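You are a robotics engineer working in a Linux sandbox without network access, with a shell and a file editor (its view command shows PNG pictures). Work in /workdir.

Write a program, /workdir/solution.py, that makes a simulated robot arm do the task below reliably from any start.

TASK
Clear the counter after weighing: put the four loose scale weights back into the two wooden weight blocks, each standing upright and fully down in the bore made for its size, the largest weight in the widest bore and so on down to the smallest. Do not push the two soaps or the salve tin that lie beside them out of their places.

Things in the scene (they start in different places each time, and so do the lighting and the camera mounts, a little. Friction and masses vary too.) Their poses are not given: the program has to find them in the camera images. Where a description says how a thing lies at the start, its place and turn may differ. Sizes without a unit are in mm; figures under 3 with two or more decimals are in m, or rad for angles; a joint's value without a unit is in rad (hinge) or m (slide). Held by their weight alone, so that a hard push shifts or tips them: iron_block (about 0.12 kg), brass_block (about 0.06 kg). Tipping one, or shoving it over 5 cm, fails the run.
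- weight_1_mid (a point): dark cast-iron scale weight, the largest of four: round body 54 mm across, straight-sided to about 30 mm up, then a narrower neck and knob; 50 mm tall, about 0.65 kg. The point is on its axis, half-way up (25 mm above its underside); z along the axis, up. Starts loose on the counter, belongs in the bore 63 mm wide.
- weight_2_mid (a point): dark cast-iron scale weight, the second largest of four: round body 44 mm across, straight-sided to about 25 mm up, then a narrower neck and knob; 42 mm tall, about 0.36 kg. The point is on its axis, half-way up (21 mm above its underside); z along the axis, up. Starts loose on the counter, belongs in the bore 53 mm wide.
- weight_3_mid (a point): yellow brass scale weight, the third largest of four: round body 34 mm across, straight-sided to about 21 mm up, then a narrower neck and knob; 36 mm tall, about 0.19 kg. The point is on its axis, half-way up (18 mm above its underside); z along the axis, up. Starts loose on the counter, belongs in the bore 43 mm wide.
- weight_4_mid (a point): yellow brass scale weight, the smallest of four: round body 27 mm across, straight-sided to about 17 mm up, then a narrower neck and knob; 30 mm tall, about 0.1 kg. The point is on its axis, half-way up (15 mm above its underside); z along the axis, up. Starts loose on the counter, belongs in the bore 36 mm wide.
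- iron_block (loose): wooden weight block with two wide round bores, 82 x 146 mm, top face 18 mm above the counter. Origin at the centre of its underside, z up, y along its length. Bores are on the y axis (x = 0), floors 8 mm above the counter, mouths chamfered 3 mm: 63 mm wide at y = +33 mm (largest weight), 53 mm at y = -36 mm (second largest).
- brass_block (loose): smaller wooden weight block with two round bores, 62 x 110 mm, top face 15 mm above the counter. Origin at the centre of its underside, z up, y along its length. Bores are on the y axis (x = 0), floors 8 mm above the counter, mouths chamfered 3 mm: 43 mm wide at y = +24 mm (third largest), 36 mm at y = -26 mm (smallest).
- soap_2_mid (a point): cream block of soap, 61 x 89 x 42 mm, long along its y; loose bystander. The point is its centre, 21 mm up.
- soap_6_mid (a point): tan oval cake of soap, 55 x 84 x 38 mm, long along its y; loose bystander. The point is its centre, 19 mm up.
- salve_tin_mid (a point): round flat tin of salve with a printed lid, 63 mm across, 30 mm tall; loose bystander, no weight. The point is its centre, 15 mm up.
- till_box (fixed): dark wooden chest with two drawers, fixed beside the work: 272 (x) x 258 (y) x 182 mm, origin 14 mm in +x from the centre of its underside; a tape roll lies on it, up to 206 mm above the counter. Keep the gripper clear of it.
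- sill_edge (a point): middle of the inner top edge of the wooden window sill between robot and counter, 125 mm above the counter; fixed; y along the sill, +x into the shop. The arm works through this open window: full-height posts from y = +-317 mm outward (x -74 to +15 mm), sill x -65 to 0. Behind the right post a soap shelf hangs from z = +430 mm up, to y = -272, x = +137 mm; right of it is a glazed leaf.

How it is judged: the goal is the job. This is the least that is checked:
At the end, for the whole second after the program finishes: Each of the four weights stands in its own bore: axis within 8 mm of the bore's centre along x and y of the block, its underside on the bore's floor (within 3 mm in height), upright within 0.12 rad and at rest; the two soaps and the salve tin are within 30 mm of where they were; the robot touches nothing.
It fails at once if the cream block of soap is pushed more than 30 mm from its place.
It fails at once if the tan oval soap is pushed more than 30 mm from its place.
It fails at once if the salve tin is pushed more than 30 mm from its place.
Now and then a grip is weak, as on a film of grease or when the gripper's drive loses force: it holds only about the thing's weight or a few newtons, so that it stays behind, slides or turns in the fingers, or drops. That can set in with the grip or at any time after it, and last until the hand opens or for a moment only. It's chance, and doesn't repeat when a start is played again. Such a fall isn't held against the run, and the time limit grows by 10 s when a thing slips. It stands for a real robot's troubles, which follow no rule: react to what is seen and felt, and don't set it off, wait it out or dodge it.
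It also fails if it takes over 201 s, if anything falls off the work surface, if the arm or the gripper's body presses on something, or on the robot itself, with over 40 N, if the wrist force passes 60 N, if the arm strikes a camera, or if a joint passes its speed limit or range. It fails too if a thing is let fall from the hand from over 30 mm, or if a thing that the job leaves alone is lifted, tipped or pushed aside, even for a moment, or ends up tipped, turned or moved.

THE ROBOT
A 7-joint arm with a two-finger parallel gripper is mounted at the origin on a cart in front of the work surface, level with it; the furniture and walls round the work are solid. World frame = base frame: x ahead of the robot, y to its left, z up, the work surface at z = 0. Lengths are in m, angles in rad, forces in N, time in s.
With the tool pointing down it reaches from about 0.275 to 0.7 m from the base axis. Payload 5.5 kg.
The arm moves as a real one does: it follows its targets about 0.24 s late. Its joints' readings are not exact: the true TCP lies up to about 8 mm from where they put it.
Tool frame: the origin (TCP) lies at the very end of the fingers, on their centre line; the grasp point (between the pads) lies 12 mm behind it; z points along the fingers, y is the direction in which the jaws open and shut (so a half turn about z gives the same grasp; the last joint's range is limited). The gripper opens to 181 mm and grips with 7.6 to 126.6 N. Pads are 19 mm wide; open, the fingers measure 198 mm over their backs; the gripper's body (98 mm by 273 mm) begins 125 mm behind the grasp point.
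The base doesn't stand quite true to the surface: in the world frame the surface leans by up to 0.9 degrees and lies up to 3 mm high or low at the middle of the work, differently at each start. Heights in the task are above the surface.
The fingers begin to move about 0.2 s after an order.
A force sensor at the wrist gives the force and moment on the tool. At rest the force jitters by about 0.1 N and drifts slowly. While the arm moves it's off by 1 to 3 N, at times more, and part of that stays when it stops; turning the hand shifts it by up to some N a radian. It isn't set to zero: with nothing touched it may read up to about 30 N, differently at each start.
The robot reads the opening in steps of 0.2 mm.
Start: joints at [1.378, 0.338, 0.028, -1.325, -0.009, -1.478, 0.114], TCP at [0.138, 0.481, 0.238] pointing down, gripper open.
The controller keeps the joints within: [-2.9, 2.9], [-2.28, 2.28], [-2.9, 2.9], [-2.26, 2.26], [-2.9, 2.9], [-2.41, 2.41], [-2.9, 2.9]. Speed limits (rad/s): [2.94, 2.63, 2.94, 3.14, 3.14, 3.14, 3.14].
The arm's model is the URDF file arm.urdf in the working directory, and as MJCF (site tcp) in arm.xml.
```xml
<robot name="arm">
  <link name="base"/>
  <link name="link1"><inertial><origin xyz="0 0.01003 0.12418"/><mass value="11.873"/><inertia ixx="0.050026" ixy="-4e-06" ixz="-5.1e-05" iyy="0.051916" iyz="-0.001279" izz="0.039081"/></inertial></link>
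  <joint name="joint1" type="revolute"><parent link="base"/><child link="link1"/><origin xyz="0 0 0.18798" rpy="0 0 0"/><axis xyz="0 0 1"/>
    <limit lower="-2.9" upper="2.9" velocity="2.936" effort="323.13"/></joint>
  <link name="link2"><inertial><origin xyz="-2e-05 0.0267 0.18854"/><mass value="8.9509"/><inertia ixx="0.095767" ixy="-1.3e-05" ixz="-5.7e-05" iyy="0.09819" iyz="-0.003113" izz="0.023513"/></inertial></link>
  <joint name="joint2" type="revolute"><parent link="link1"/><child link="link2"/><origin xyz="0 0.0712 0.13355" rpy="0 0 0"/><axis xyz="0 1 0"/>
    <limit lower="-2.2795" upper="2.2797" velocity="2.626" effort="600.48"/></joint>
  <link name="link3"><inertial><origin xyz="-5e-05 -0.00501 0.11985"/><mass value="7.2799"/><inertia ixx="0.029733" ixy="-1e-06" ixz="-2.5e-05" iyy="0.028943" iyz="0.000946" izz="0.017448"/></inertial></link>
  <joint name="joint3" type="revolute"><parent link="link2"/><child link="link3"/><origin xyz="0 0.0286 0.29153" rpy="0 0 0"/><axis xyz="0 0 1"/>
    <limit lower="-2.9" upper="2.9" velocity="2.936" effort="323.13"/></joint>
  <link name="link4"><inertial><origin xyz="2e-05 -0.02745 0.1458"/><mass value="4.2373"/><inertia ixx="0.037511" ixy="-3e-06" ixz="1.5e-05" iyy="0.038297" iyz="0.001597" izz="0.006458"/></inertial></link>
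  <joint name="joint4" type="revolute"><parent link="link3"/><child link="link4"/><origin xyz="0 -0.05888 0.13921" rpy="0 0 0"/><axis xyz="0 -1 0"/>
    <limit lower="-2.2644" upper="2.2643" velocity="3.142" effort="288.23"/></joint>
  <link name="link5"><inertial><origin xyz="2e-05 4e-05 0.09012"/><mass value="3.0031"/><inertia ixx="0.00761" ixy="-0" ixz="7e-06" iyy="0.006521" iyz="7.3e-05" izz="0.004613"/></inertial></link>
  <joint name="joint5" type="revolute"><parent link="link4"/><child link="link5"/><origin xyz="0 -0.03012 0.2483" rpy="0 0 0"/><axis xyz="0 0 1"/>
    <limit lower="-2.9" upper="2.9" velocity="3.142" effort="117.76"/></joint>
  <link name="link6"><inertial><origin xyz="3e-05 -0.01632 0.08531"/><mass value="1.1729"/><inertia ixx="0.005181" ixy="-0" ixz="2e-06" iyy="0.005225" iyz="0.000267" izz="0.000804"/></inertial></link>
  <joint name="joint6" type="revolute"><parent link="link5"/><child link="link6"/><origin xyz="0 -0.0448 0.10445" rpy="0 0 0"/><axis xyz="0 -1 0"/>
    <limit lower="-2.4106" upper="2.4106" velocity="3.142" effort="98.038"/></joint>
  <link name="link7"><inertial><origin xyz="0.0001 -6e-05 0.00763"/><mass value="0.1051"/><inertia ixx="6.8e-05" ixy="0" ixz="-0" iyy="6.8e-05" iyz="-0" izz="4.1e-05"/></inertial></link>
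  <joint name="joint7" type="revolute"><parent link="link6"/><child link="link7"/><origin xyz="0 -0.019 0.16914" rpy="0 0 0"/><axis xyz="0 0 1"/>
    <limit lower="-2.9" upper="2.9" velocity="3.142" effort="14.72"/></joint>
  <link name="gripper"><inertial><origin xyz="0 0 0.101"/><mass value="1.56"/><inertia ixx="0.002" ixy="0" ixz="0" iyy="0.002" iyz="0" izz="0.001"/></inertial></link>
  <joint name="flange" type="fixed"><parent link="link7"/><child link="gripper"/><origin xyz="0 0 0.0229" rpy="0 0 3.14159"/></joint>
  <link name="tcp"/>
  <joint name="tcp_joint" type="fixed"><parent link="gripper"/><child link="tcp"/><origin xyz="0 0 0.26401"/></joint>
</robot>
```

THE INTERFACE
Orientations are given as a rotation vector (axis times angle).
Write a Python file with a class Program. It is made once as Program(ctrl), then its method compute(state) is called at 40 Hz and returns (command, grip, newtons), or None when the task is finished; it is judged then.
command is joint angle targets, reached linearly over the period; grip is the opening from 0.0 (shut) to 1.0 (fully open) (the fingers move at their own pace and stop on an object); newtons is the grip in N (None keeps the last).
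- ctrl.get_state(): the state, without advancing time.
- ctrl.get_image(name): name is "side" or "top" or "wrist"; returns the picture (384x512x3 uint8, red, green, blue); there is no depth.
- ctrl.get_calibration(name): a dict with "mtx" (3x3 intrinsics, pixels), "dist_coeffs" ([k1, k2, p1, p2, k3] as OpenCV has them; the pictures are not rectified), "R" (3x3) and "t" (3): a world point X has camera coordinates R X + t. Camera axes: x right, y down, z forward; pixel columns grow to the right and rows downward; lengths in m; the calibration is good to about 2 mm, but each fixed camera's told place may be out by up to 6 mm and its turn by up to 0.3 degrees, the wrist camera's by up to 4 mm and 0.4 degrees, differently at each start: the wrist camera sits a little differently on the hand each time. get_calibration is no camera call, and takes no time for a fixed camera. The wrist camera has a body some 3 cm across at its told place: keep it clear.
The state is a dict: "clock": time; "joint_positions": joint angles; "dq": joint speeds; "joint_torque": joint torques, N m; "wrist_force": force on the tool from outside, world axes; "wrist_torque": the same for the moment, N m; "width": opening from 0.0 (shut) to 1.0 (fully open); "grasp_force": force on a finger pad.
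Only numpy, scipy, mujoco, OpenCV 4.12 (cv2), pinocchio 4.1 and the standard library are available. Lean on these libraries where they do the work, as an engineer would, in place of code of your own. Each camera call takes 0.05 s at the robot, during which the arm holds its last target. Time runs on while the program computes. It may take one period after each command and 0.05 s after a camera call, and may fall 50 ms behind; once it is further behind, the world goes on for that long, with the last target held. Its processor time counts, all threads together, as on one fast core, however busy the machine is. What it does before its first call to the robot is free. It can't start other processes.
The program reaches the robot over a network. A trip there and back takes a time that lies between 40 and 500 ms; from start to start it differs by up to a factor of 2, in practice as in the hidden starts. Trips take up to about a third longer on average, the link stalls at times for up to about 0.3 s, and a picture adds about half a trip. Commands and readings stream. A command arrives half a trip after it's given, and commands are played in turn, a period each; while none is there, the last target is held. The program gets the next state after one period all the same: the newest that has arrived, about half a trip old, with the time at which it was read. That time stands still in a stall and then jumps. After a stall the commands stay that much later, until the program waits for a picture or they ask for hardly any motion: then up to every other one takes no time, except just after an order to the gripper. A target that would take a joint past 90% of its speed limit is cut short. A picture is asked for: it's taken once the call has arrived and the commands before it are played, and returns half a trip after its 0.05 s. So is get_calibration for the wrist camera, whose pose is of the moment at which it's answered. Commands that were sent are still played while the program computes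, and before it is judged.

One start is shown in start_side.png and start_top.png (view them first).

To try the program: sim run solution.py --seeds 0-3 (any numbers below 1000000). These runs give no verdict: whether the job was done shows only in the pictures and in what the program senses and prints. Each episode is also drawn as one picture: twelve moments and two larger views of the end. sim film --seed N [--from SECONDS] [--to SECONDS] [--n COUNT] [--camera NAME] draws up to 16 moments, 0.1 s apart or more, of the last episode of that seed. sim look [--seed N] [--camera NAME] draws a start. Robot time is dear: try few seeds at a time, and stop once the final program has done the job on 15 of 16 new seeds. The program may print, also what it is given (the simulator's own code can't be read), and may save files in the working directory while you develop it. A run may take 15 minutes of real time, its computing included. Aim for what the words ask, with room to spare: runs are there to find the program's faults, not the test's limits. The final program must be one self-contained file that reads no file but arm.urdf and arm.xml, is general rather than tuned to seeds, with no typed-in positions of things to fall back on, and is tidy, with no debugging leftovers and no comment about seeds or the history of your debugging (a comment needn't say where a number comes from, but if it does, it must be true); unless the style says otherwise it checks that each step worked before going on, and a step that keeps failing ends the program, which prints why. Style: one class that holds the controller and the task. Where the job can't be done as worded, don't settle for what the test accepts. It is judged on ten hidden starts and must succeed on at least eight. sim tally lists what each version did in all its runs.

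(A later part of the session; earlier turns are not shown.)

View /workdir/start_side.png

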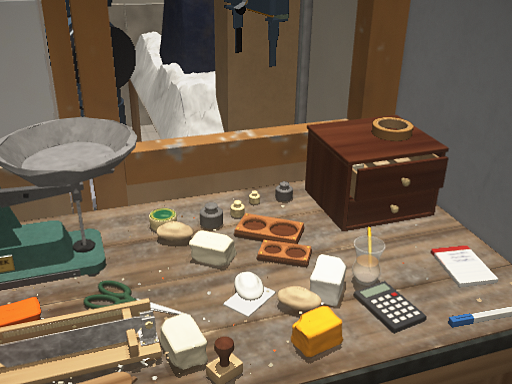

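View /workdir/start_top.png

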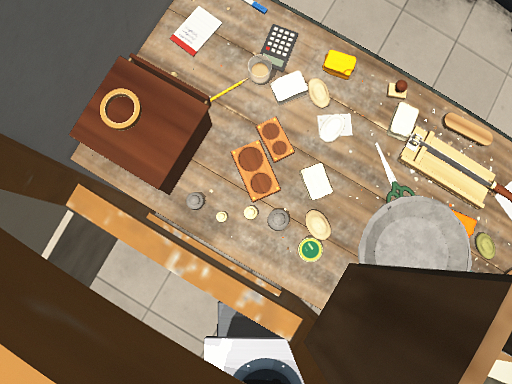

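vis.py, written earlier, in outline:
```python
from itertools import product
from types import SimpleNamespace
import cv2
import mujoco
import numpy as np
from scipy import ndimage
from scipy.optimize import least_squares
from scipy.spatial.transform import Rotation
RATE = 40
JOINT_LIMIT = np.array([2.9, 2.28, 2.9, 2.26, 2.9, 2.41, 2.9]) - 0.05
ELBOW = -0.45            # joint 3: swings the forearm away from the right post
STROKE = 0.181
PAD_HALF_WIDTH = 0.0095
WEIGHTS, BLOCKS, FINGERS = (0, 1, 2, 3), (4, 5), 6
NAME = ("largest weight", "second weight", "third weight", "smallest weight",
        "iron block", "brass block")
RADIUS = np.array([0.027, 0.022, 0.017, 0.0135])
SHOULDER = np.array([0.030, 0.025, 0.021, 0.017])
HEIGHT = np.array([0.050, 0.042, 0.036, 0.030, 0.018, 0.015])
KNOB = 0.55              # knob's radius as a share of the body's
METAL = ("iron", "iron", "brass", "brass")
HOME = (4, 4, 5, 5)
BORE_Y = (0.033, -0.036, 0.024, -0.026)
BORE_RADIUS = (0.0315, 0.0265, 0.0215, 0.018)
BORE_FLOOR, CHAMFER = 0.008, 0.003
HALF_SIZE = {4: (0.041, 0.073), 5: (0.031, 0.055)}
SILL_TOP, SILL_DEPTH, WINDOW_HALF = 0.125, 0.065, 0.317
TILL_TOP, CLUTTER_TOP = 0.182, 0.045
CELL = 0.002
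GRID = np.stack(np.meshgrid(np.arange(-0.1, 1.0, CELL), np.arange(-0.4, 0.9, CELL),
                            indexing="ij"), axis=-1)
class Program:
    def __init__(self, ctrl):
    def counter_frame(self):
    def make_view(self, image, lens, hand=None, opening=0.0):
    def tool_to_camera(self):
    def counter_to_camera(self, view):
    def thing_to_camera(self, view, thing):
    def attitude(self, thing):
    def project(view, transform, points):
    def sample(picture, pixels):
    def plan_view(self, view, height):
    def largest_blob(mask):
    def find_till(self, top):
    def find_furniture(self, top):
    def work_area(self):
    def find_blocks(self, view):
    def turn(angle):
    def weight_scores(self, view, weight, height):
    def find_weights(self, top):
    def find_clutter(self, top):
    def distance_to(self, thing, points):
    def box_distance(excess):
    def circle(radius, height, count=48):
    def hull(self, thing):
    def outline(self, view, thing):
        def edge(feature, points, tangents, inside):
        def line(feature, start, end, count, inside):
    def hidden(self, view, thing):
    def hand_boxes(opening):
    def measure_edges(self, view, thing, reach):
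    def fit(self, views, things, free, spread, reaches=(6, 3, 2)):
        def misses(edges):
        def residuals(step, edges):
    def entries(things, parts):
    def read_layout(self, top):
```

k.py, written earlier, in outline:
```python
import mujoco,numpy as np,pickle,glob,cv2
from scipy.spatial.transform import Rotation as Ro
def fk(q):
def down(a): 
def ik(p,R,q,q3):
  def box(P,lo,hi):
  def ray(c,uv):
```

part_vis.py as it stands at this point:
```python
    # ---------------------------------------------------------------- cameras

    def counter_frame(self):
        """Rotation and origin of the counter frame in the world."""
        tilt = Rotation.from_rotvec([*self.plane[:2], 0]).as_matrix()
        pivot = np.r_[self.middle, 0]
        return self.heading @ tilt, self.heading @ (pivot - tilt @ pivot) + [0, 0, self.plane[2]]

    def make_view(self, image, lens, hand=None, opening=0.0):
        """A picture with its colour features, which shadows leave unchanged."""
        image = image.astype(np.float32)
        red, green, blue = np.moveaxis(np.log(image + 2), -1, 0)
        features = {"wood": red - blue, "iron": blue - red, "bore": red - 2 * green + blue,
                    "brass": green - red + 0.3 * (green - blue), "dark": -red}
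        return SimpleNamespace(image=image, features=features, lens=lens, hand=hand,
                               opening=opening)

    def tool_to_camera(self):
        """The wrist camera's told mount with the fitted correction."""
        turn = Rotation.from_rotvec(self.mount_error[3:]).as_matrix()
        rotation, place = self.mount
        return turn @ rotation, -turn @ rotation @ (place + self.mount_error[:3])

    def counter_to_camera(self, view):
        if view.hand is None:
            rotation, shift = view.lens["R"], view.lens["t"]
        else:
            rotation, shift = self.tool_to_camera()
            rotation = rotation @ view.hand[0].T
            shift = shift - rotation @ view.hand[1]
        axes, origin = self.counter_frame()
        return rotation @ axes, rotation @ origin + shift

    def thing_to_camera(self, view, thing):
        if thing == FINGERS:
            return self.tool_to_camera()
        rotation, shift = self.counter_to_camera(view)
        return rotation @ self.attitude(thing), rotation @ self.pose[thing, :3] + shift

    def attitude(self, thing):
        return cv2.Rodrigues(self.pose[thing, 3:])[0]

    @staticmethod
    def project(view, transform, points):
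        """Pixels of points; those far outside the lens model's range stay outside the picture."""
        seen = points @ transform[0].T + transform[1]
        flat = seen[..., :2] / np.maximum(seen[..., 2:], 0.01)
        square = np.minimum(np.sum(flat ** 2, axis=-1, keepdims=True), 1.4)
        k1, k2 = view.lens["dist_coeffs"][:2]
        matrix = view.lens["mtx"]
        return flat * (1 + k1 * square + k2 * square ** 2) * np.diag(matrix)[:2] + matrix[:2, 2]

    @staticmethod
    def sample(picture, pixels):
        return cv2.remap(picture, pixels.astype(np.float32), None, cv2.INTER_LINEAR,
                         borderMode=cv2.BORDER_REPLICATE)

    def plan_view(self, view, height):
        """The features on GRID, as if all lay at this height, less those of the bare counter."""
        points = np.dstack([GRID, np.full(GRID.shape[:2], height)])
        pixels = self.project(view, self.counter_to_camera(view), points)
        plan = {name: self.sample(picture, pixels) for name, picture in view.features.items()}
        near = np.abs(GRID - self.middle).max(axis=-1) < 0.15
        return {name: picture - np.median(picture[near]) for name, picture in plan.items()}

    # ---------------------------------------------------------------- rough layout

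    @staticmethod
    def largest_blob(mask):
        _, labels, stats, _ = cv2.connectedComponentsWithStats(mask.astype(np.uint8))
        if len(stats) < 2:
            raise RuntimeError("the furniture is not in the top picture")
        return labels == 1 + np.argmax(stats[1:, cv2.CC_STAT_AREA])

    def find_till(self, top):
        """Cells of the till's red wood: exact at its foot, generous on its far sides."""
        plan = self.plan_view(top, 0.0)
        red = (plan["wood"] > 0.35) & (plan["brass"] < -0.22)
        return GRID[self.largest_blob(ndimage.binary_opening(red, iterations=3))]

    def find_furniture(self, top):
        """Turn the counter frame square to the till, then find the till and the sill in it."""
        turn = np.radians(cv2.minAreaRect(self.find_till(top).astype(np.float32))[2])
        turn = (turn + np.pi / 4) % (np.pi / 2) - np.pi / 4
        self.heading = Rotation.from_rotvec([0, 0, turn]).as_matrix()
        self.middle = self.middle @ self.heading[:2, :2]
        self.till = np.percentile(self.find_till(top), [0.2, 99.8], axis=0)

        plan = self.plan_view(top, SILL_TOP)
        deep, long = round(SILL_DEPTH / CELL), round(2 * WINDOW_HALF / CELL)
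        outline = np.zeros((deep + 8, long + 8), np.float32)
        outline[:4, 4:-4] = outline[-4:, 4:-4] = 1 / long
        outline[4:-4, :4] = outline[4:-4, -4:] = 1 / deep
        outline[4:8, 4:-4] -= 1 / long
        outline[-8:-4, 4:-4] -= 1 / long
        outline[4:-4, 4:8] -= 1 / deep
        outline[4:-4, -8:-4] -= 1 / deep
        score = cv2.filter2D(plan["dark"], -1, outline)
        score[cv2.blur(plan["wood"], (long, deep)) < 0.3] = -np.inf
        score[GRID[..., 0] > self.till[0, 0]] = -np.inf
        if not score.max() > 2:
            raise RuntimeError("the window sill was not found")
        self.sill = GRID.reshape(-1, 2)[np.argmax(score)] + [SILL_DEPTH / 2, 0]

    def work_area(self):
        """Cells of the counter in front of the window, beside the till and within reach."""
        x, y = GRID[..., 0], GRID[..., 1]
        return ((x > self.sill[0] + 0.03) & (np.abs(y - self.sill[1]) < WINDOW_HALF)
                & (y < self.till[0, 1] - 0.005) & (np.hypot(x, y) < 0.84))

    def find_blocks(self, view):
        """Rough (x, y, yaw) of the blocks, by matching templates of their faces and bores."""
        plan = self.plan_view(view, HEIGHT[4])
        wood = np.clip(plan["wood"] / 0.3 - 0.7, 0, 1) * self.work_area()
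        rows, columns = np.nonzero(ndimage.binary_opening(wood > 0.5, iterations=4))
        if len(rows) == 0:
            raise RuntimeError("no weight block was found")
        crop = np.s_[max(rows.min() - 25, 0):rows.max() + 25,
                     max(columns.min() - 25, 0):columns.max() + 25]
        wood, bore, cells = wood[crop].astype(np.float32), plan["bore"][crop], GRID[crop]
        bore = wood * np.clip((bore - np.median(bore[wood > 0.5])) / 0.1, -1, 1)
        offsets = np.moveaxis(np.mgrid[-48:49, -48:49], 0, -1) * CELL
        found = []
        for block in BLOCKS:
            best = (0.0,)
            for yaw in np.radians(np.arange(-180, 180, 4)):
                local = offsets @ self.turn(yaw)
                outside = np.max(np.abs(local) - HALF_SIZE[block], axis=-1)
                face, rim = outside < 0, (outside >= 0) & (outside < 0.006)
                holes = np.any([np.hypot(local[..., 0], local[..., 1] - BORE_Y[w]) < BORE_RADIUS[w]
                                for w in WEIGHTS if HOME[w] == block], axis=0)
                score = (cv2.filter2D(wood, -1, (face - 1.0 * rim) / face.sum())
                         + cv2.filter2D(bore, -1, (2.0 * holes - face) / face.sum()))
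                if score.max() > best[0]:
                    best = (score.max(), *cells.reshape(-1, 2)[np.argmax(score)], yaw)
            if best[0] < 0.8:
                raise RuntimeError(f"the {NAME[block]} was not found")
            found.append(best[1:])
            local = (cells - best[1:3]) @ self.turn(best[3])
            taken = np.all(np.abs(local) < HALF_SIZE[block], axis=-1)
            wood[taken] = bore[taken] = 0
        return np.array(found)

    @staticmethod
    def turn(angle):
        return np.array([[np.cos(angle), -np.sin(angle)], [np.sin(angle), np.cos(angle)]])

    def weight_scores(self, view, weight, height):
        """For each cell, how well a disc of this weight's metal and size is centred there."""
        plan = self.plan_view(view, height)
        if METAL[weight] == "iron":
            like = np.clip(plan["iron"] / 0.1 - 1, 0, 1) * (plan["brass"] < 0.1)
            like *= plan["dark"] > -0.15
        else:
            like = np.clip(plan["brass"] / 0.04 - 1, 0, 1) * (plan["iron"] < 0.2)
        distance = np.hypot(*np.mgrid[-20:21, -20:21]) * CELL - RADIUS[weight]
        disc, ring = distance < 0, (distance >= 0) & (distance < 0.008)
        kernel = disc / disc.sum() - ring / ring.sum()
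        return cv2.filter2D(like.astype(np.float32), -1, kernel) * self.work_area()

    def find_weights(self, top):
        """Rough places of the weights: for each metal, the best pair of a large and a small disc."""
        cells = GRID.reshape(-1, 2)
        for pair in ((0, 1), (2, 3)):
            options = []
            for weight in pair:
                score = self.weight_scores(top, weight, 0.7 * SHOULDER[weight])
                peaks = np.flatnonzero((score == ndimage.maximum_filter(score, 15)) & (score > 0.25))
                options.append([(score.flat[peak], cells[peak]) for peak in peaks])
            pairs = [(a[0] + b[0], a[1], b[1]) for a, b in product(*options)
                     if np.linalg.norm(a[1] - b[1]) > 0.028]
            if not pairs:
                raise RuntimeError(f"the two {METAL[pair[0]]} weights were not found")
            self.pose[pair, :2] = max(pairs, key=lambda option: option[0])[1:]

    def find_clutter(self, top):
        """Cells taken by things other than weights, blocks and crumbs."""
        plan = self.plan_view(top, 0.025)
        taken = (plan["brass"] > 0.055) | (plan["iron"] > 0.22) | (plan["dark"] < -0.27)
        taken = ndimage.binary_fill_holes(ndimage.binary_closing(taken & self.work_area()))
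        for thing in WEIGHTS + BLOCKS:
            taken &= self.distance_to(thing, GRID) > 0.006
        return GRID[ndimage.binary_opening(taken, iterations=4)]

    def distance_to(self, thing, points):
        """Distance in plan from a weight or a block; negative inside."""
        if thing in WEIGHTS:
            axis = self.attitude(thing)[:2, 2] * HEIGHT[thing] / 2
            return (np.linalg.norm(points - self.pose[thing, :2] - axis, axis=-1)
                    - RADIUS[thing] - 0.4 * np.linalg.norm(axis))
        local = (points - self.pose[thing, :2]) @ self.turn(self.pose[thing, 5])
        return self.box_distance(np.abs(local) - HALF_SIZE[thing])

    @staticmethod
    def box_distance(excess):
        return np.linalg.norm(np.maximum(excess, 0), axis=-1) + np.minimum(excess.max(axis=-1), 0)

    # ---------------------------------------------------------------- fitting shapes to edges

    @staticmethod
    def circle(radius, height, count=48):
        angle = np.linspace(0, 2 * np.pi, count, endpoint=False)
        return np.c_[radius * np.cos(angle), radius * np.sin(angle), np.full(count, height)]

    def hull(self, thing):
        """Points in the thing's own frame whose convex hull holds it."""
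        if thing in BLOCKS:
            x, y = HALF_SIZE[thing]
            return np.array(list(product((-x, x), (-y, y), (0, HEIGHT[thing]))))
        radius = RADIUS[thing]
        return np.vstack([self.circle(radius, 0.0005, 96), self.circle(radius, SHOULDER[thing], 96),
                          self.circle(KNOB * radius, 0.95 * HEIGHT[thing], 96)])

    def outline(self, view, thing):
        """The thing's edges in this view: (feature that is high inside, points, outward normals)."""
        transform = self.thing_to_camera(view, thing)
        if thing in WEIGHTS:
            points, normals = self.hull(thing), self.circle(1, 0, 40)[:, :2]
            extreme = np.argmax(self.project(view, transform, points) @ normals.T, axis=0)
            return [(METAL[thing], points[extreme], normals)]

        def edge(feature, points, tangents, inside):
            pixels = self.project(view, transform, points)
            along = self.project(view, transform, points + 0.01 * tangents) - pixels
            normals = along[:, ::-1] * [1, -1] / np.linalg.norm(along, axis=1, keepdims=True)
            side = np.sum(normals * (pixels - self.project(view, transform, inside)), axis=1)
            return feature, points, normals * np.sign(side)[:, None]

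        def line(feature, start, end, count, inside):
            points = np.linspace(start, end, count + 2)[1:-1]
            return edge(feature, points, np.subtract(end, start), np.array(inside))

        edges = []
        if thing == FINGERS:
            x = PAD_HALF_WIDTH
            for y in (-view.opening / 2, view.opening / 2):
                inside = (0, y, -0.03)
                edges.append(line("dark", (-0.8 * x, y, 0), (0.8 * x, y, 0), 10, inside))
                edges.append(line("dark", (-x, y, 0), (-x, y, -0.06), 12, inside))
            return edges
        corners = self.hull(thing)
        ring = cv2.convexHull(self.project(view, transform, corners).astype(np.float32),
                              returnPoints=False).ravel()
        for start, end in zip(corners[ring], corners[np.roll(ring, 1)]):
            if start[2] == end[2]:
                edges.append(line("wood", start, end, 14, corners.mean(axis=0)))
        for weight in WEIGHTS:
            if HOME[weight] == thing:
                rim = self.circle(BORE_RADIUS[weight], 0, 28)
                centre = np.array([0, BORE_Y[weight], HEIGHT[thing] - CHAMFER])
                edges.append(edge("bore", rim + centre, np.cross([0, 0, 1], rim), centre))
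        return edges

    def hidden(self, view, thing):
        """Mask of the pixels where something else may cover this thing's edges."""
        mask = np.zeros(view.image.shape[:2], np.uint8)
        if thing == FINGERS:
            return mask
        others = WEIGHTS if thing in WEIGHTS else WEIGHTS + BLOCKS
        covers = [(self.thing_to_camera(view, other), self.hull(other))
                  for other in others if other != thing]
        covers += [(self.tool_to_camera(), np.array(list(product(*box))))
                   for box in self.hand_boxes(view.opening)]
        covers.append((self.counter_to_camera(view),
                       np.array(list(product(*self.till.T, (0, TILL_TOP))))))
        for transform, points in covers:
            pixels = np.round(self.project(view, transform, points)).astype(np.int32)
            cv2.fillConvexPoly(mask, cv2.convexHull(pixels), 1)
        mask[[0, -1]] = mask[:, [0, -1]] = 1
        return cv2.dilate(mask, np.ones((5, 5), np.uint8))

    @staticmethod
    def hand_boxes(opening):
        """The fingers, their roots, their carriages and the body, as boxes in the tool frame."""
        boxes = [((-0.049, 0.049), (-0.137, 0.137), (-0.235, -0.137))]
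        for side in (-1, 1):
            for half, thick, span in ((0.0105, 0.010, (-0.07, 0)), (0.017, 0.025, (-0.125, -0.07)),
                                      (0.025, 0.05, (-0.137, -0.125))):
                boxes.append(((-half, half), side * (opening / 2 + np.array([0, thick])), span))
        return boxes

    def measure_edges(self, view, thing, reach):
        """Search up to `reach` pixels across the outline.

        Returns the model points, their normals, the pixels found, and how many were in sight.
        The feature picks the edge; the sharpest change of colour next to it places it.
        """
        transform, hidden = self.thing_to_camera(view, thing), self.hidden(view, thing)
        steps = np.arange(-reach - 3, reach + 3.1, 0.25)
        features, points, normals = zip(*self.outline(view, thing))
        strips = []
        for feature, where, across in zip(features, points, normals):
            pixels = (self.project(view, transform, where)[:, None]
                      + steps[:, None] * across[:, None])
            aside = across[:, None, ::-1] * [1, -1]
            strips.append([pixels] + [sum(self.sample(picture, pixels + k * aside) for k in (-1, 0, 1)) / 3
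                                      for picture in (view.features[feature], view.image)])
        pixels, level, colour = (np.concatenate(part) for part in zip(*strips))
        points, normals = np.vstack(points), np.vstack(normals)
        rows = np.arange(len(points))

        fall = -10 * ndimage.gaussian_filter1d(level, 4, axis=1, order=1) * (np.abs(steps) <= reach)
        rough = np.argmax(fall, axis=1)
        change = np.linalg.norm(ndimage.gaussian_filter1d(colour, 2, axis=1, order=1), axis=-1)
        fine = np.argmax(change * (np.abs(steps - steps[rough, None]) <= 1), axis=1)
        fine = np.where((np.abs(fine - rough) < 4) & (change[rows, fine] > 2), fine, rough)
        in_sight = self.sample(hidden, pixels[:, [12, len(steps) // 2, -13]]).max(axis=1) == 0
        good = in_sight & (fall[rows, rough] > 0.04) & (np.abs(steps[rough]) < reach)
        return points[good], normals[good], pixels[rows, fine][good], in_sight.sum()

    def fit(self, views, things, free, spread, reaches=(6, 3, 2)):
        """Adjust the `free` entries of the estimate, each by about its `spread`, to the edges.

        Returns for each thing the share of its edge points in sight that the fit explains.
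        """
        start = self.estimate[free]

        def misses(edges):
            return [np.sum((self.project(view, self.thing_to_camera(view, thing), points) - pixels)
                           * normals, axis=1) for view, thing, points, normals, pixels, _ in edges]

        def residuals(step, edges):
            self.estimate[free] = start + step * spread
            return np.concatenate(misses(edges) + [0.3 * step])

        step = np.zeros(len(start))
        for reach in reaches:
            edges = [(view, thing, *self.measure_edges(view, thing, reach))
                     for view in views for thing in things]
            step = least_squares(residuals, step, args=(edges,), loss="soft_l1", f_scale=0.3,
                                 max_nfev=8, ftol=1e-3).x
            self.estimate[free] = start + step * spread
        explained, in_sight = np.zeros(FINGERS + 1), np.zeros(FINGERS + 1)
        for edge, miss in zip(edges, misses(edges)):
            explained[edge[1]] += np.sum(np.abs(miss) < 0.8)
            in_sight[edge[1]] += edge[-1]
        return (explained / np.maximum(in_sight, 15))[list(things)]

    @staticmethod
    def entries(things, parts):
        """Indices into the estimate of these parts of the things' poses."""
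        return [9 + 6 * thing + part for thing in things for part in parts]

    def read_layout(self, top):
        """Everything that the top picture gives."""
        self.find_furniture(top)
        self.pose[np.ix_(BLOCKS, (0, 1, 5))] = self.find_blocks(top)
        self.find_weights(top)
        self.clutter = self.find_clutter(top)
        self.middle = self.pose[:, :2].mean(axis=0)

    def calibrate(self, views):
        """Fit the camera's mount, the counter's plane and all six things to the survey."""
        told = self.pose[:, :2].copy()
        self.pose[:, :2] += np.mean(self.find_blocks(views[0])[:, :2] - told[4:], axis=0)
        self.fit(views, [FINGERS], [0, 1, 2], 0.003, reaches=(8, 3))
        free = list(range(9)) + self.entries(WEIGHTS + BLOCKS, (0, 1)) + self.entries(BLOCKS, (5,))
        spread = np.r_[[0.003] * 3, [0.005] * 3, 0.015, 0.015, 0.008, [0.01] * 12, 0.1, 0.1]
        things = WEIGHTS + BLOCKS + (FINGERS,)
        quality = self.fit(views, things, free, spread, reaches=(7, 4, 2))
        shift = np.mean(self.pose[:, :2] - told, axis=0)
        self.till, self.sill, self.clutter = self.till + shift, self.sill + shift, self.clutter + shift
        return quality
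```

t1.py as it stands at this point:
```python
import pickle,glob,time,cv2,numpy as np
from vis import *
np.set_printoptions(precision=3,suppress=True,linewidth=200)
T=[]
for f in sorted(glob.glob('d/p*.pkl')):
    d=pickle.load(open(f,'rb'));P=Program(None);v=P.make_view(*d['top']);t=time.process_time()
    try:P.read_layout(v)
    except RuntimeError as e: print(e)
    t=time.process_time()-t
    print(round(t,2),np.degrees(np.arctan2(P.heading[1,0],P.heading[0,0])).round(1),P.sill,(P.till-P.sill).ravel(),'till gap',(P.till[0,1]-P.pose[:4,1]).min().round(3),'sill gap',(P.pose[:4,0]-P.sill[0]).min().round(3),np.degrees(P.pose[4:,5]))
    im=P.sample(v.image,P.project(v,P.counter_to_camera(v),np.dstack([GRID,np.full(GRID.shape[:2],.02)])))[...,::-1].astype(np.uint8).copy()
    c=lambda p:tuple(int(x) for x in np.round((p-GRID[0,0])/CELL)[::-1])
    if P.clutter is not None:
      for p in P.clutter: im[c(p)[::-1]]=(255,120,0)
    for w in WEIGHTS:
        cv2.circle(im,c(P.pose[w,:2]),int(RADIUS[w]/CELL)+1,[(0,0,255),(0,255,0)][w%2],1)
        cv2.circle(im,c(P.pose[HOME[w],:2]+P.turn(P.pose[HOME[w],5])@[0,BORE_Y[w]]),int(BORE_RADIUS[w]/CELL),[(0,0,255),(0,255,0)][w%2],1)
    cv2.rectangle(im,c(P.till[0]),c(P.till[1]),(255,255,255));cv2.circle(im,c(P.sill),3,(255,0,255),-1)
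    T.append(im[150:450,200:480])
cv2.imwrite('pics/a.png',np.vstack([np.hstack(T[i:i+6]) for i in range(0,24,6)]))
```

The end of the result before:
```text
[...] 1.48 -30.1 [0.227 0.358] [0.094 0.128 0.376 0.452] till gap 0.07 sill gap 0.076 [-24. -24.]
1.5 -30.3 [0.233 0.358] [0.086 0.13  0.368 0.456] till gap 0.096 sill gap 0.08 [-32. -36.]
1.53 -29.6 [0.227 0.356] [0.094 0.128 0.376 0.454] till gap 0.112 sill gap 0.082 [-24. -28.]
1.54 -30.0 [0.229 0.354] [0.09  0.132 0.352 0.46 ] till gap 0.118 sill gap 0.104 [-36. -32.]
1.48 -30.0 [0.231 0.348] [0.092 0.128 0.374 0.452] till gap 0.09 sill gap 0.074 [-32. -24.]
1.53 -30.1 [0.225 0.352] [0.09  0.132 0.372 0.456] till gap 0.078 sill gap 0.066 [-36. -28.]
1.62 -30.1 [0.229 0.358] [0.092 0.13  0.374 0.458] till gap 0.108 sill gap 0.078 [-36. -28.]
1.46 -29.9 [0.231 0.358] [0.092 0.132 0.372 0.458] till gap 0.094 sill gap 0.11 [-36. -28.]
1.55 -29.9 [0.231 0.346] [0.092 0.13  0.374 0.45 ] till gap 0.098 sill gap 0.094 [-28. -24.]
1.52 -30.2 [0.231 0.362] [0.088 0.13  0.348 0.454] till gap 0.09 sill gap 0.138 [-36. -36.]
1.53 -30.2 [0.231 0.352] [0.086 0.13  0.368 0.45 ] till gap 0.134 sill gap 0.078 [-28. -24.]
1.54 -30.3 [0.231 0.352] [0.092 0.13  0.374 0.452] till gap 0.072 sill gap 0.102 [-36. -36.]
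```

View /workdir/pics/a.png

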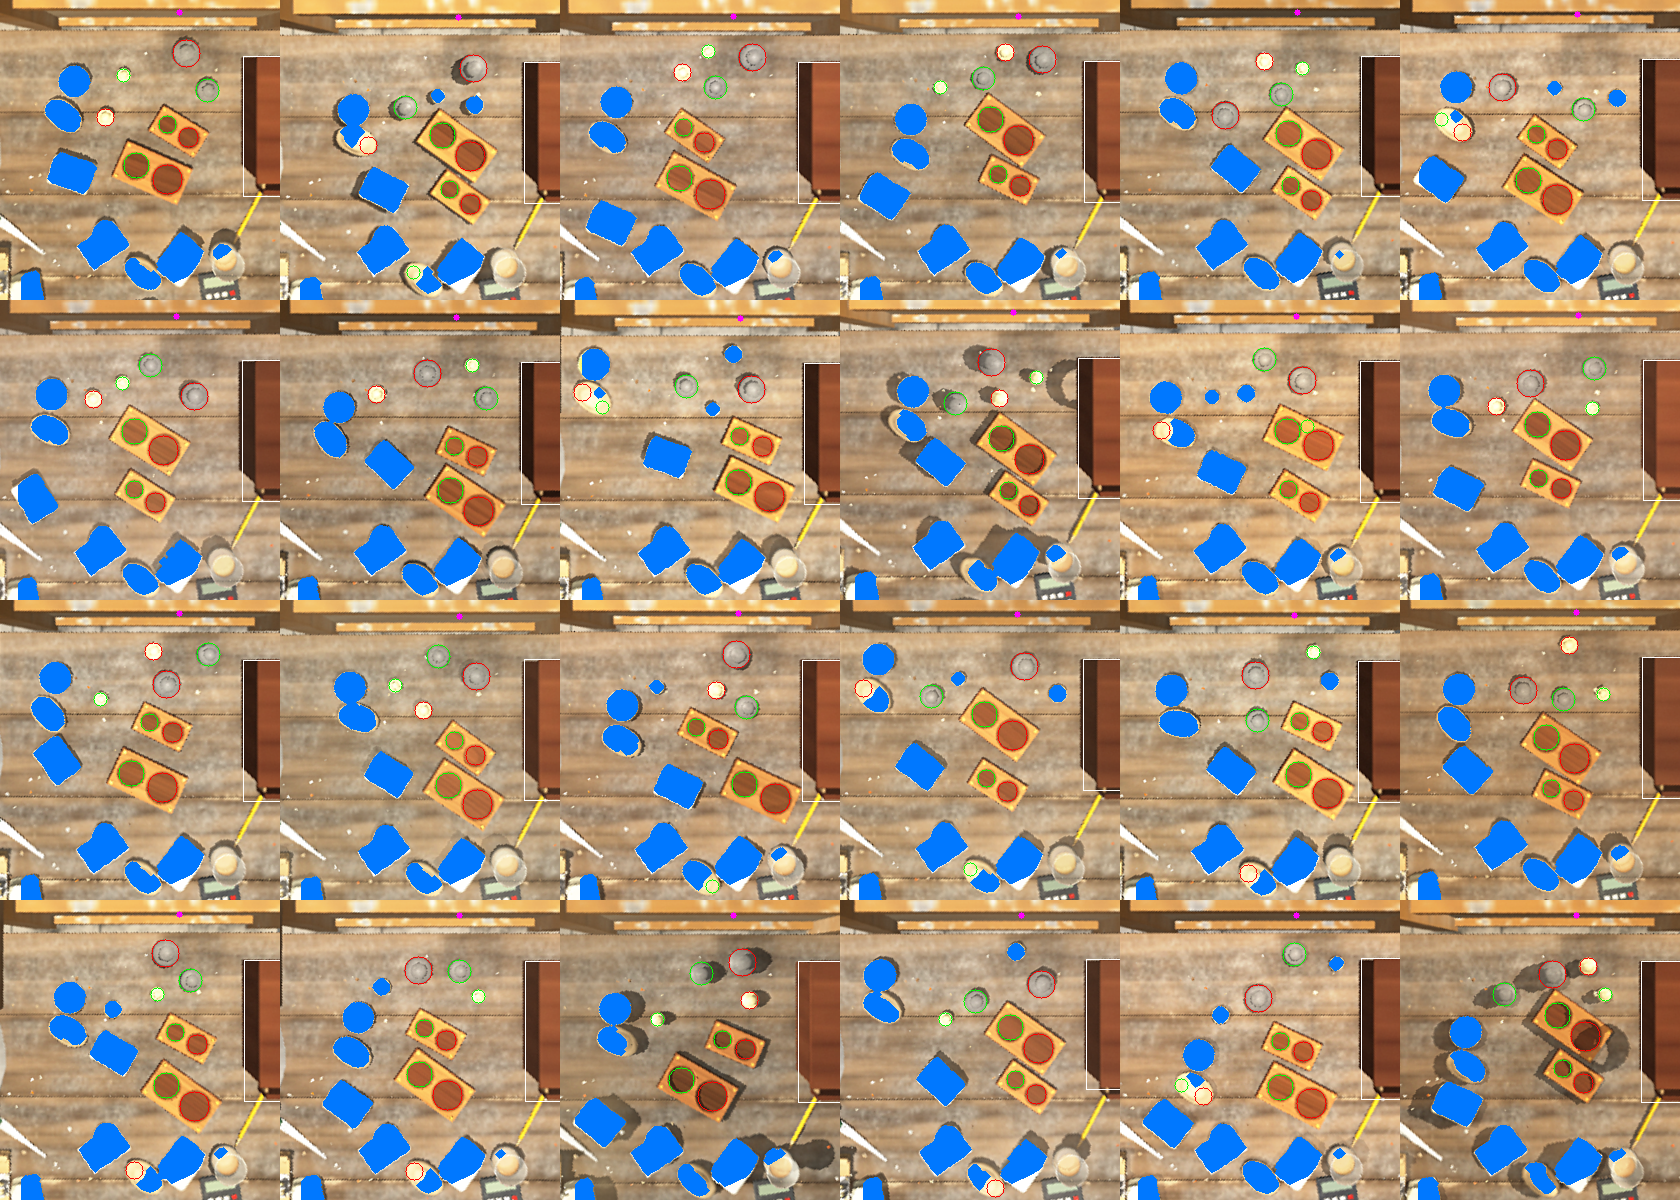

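```bash
cd /workdir; python - <<'E'
s=open('part_vis.py').read()
s=s.replace('''np.clip(plan["brass"] / 0.04 - 1, 0, 1) * (plan["iron"] < 0.2)
        distance = np.hypot(*np.mgrid[-20:21, -20:21]) * CELL - RADIUS[weight]
        disc, ring = distance < 0, (distance >= 0) & (distance < 0.008)
        kernel = disc / disc.sum() - ring / ring.sum()
        return cv2.filter2D(like.astype(np.float32), -1, kernel) * self.work_area()
''','''np.clip(plan["brass"] / 0.035 - 1, 0, 1)
        x, y = np.mgrid[-20:21, -20:21] * CELL
        distance = np.hypot(x, y) - RADIUS[weight]
        ring = (distance >= 0) & (distance < 0.008)
        parts = [distance < 0] + [ring & (a * x >= 0) & (b * y >= 0) for a in (-1, 1) for b in (-1, 1)]
        disc, *around = (cv2.filter2D(like.astype(np.float32), -1, part / part.sum()) for part in parts)
        return (disc - (np.mean(around, axis=0) + np.max(around, axis=0)) / 2) * self.work_area()
''')
s=s.replace('''"dark": -red}''','''"dark": -red,
                    "soap": green - red + 0.6 * (green - blue)}''')
s=s.replace('''(plan["brass"] > 0.055) |''','''(cv2.blur(plan["soap"], (3, 3)) > 0.028) |''')
open('part_vis.py','w').write(s)
s=open('t1.py').read()
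s=s.replace("    print(round(t,2)","    print([round(float(P.weight_scores(v,w,.7*SHOULDER[w])[tuple(np.round((P.pose[w,:2]-GRID[0,0])/CELL).astype(int))]),2) for w in WEIGHTS])\n    #")
open('t1.py','w').write(s)
E
cat part_head.py part_init.py part_vis.py > vis.py; OMP_NUM_THREADS=1 python t1.py
```

View /workdir/pics/a.png

```text
[0.87, 0.92, 0.9, 0.91]
[0.85, 0.87, 0.8, 0.85]
[0.91, 0.88, 0.85, 0.86]
[0.86, 0.89, 0.85, 0.9]
[0.93, 0.9, 0.88, 0.87]
[0.85, 0.89, 0.85, 0.86]
[0.92, 0.92, 0.85, 0.86]
[0.9, 0.86, 0.86, 0.9]
[0.89, 0.87, 0.89, 0.87]
[0.91, 0.87, 0.91, 0.85]
[0.9, 0.9, 0.83, 0.87]
[0.91, 0.89, 0.93, 0.91]
[0.9, 0.91, 0.9, 0.88]
[0.89, 0.87, 0.94, 0.83]
[0.86, 0.8, 0.85, 0.82]
[0.9, 0.79, 0.84, 0.91]
[0.89, 0.87, 0.85, 0.82]
[0.92, 0.89, 0.88, 0.76]
[0.91, 0.9, 0.88, 0.91]
[0.88, 0.88, 0.85, 0.87]
[0.76, 0.76, 0.86, 0.86]
[0.89, 0.87, 0.88, 0.91]
[0.92, 0.86, 0.95, 0.83]
[0.83, 0.78, 0.85, 0.77]
```

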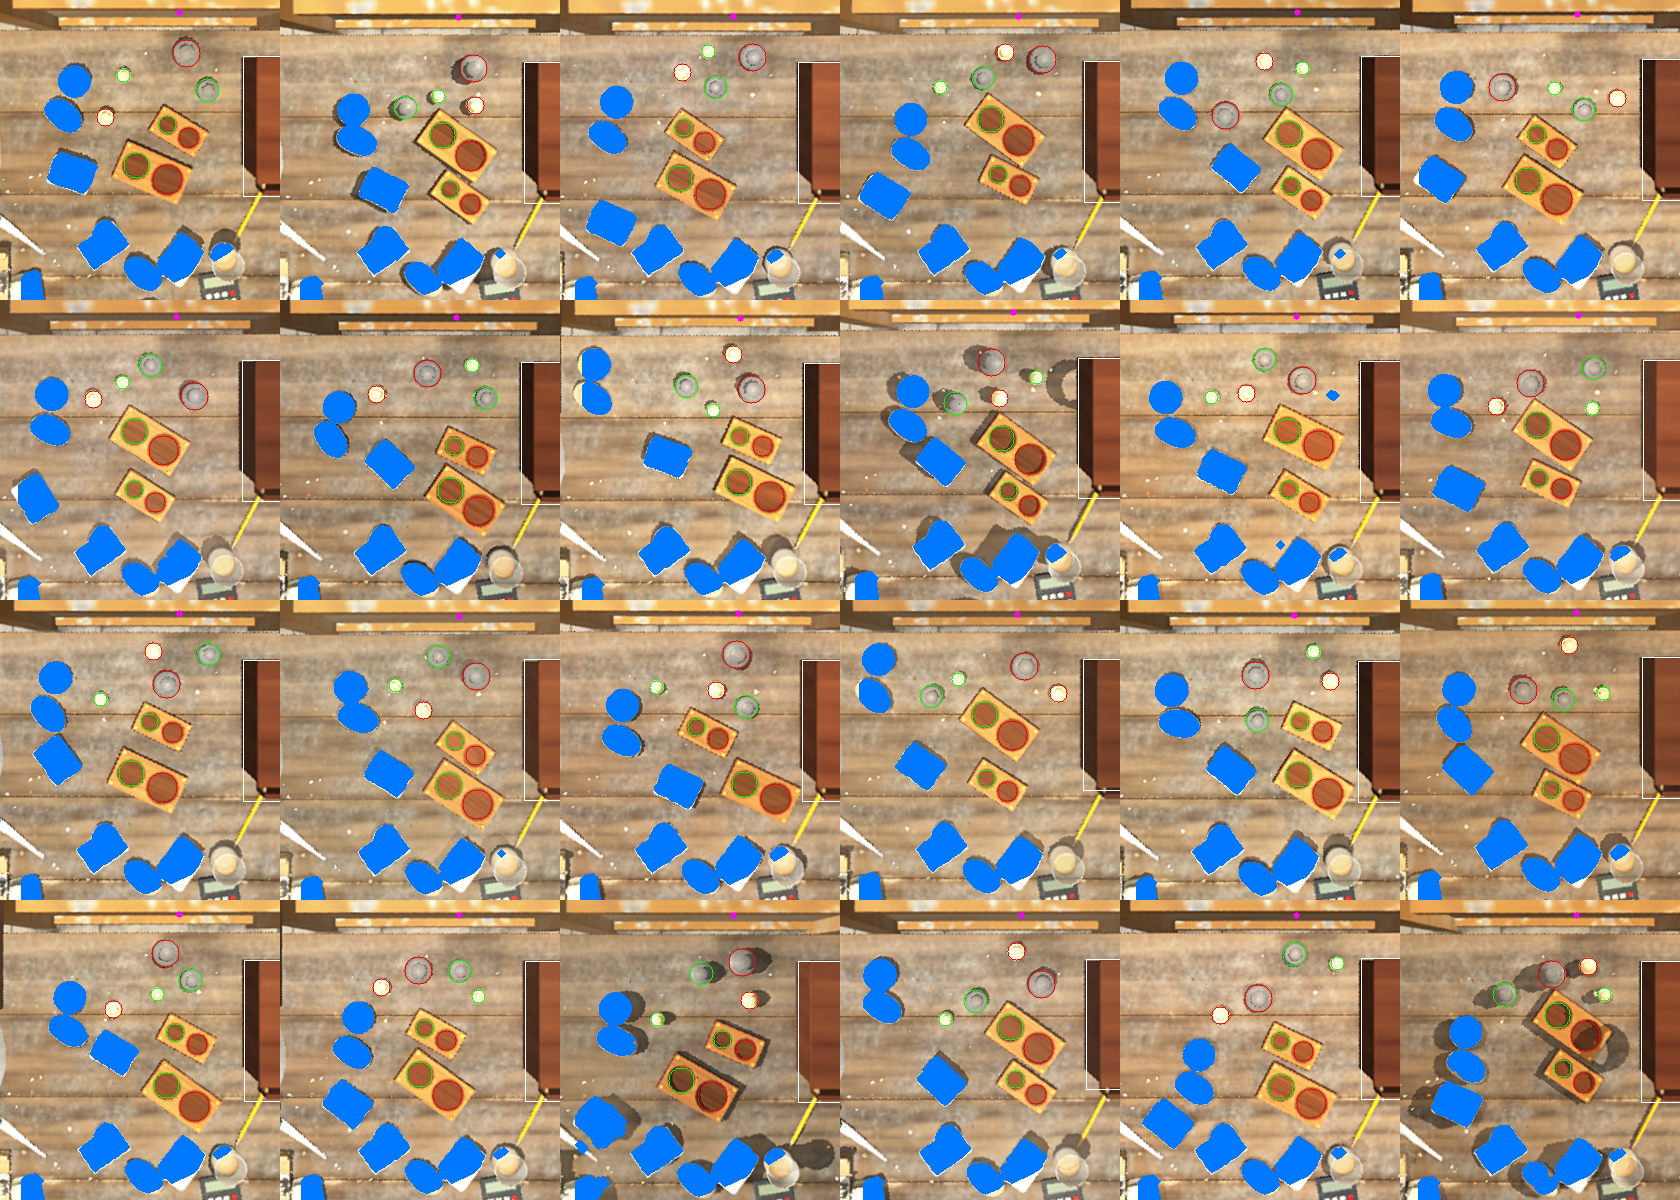

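```bash
cd /workdir; sed -i 's/binary_opening(taken, iterations=4)/binary_opening(taken, iterations=7)/' part_vis.py; cat part_head.py part_init.py part_vis.py > vis.py
cat > t2.py <<'E'
import pickle,glob,time,cv2,numpy as np
from vis import *
from k import fk
np.set_printoptions(precision=2,suppress=True,linewidth=200)
def draw(P,v,things,f=3):
    im=cv2.resize(v.image[:290,:,::-1].astype(np.uint8),None,fx=f,fy=f,interpolation=cv2.INTER_CUBIC)
    for t in things:
        pts,n,px,_=P.measure_edges(v,t,2)
        pr=P.project(v,P.thing_to_camera(v,t),pts);r=((px-pr)*n).sum(1)
        for a,m,e in zip(pr,n,r):
            p=tuple(int(x) for x in (a+.5)*f);cv2.circle(im,p,1,(0,255,0),-1);cv2.line(im,p,tuple(int(x) for x in (a+.5+m*e*8)*f),(0,0,255))
    return im
if __name__=='__main__':
  L,I=pickle.load(open(glob.glob('d/w*')[0],'rb'))
  def run(sel):
    P=Program(None);P.read_layout(P.make_view(I[0][1],I[0][2]))
    V=[]
    for n,im,c,st,x in I:
      if n=='wrist':
        p,R=fk(st['joint_positions']);V.append(P.make_view(im,c,(R,p),st['width']*STROKE))
        P.mount=(c['R']@R,R.T@(-c['R'].T@c['t']-p))
    t=time.process_time();q=P.calibrate([V[i] for i in sel]);print(sel,time.process_time()-t,q,'\n',P.estimate[:9]*1000,P.pose[:,:2].ravel()*1000)
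    return P,V
  for sel in ([0,1],[2,3,4,5,6],[1,0,2,3,4,5,6]):P,V=run(sel)
  cv2.imwrite('pics/a.png',np.vstack([draw(P,V[i],range(7)) for i in (1,4)]))
E
OMP_NUM_THREADS=1 python t2.py
```

View /workdir/pics/a.png

```text
[0, 1] 1.2085804549999999 [1.   0.91 0.   0.4  0.71 0.65 1.  ] 
 [-0.22  3.49  1.49 -8.32 -2.61 -0.85 -8.23 43.43 -5.93] [303.66 370.1  378.57 414.5  429.   208.   350.08 244.17 548.55 302.58 463.59 356.81]
[2, 3, 4, 5, 6] 1.759746571 [0.98 0.   0.89 0.79 0.68 0.78 0.89] 
 [  1.75   3.74   1.91  -2.12  -0.55   6.87 -14.25  34.2   -0.26] [305.36 368.22 383.   414.   435.69 208.11 350.62 244.04 547.76 303.88 463.67 356.51]
[1, 0, 2, 3, 4, 5, 6] 2.1149715350000005 [0.98 0.97 0.9  0.77 0.67 0.64 0.98] 
 [  1.17   2.85   1.69  -3.81  -4.3    4.79 -23.63  41.54  -0.96] [304.72 368.61 378.53 413.11 434.98 207.94 350.02 243.93 547.36 303.59 463.27 356.56]
```

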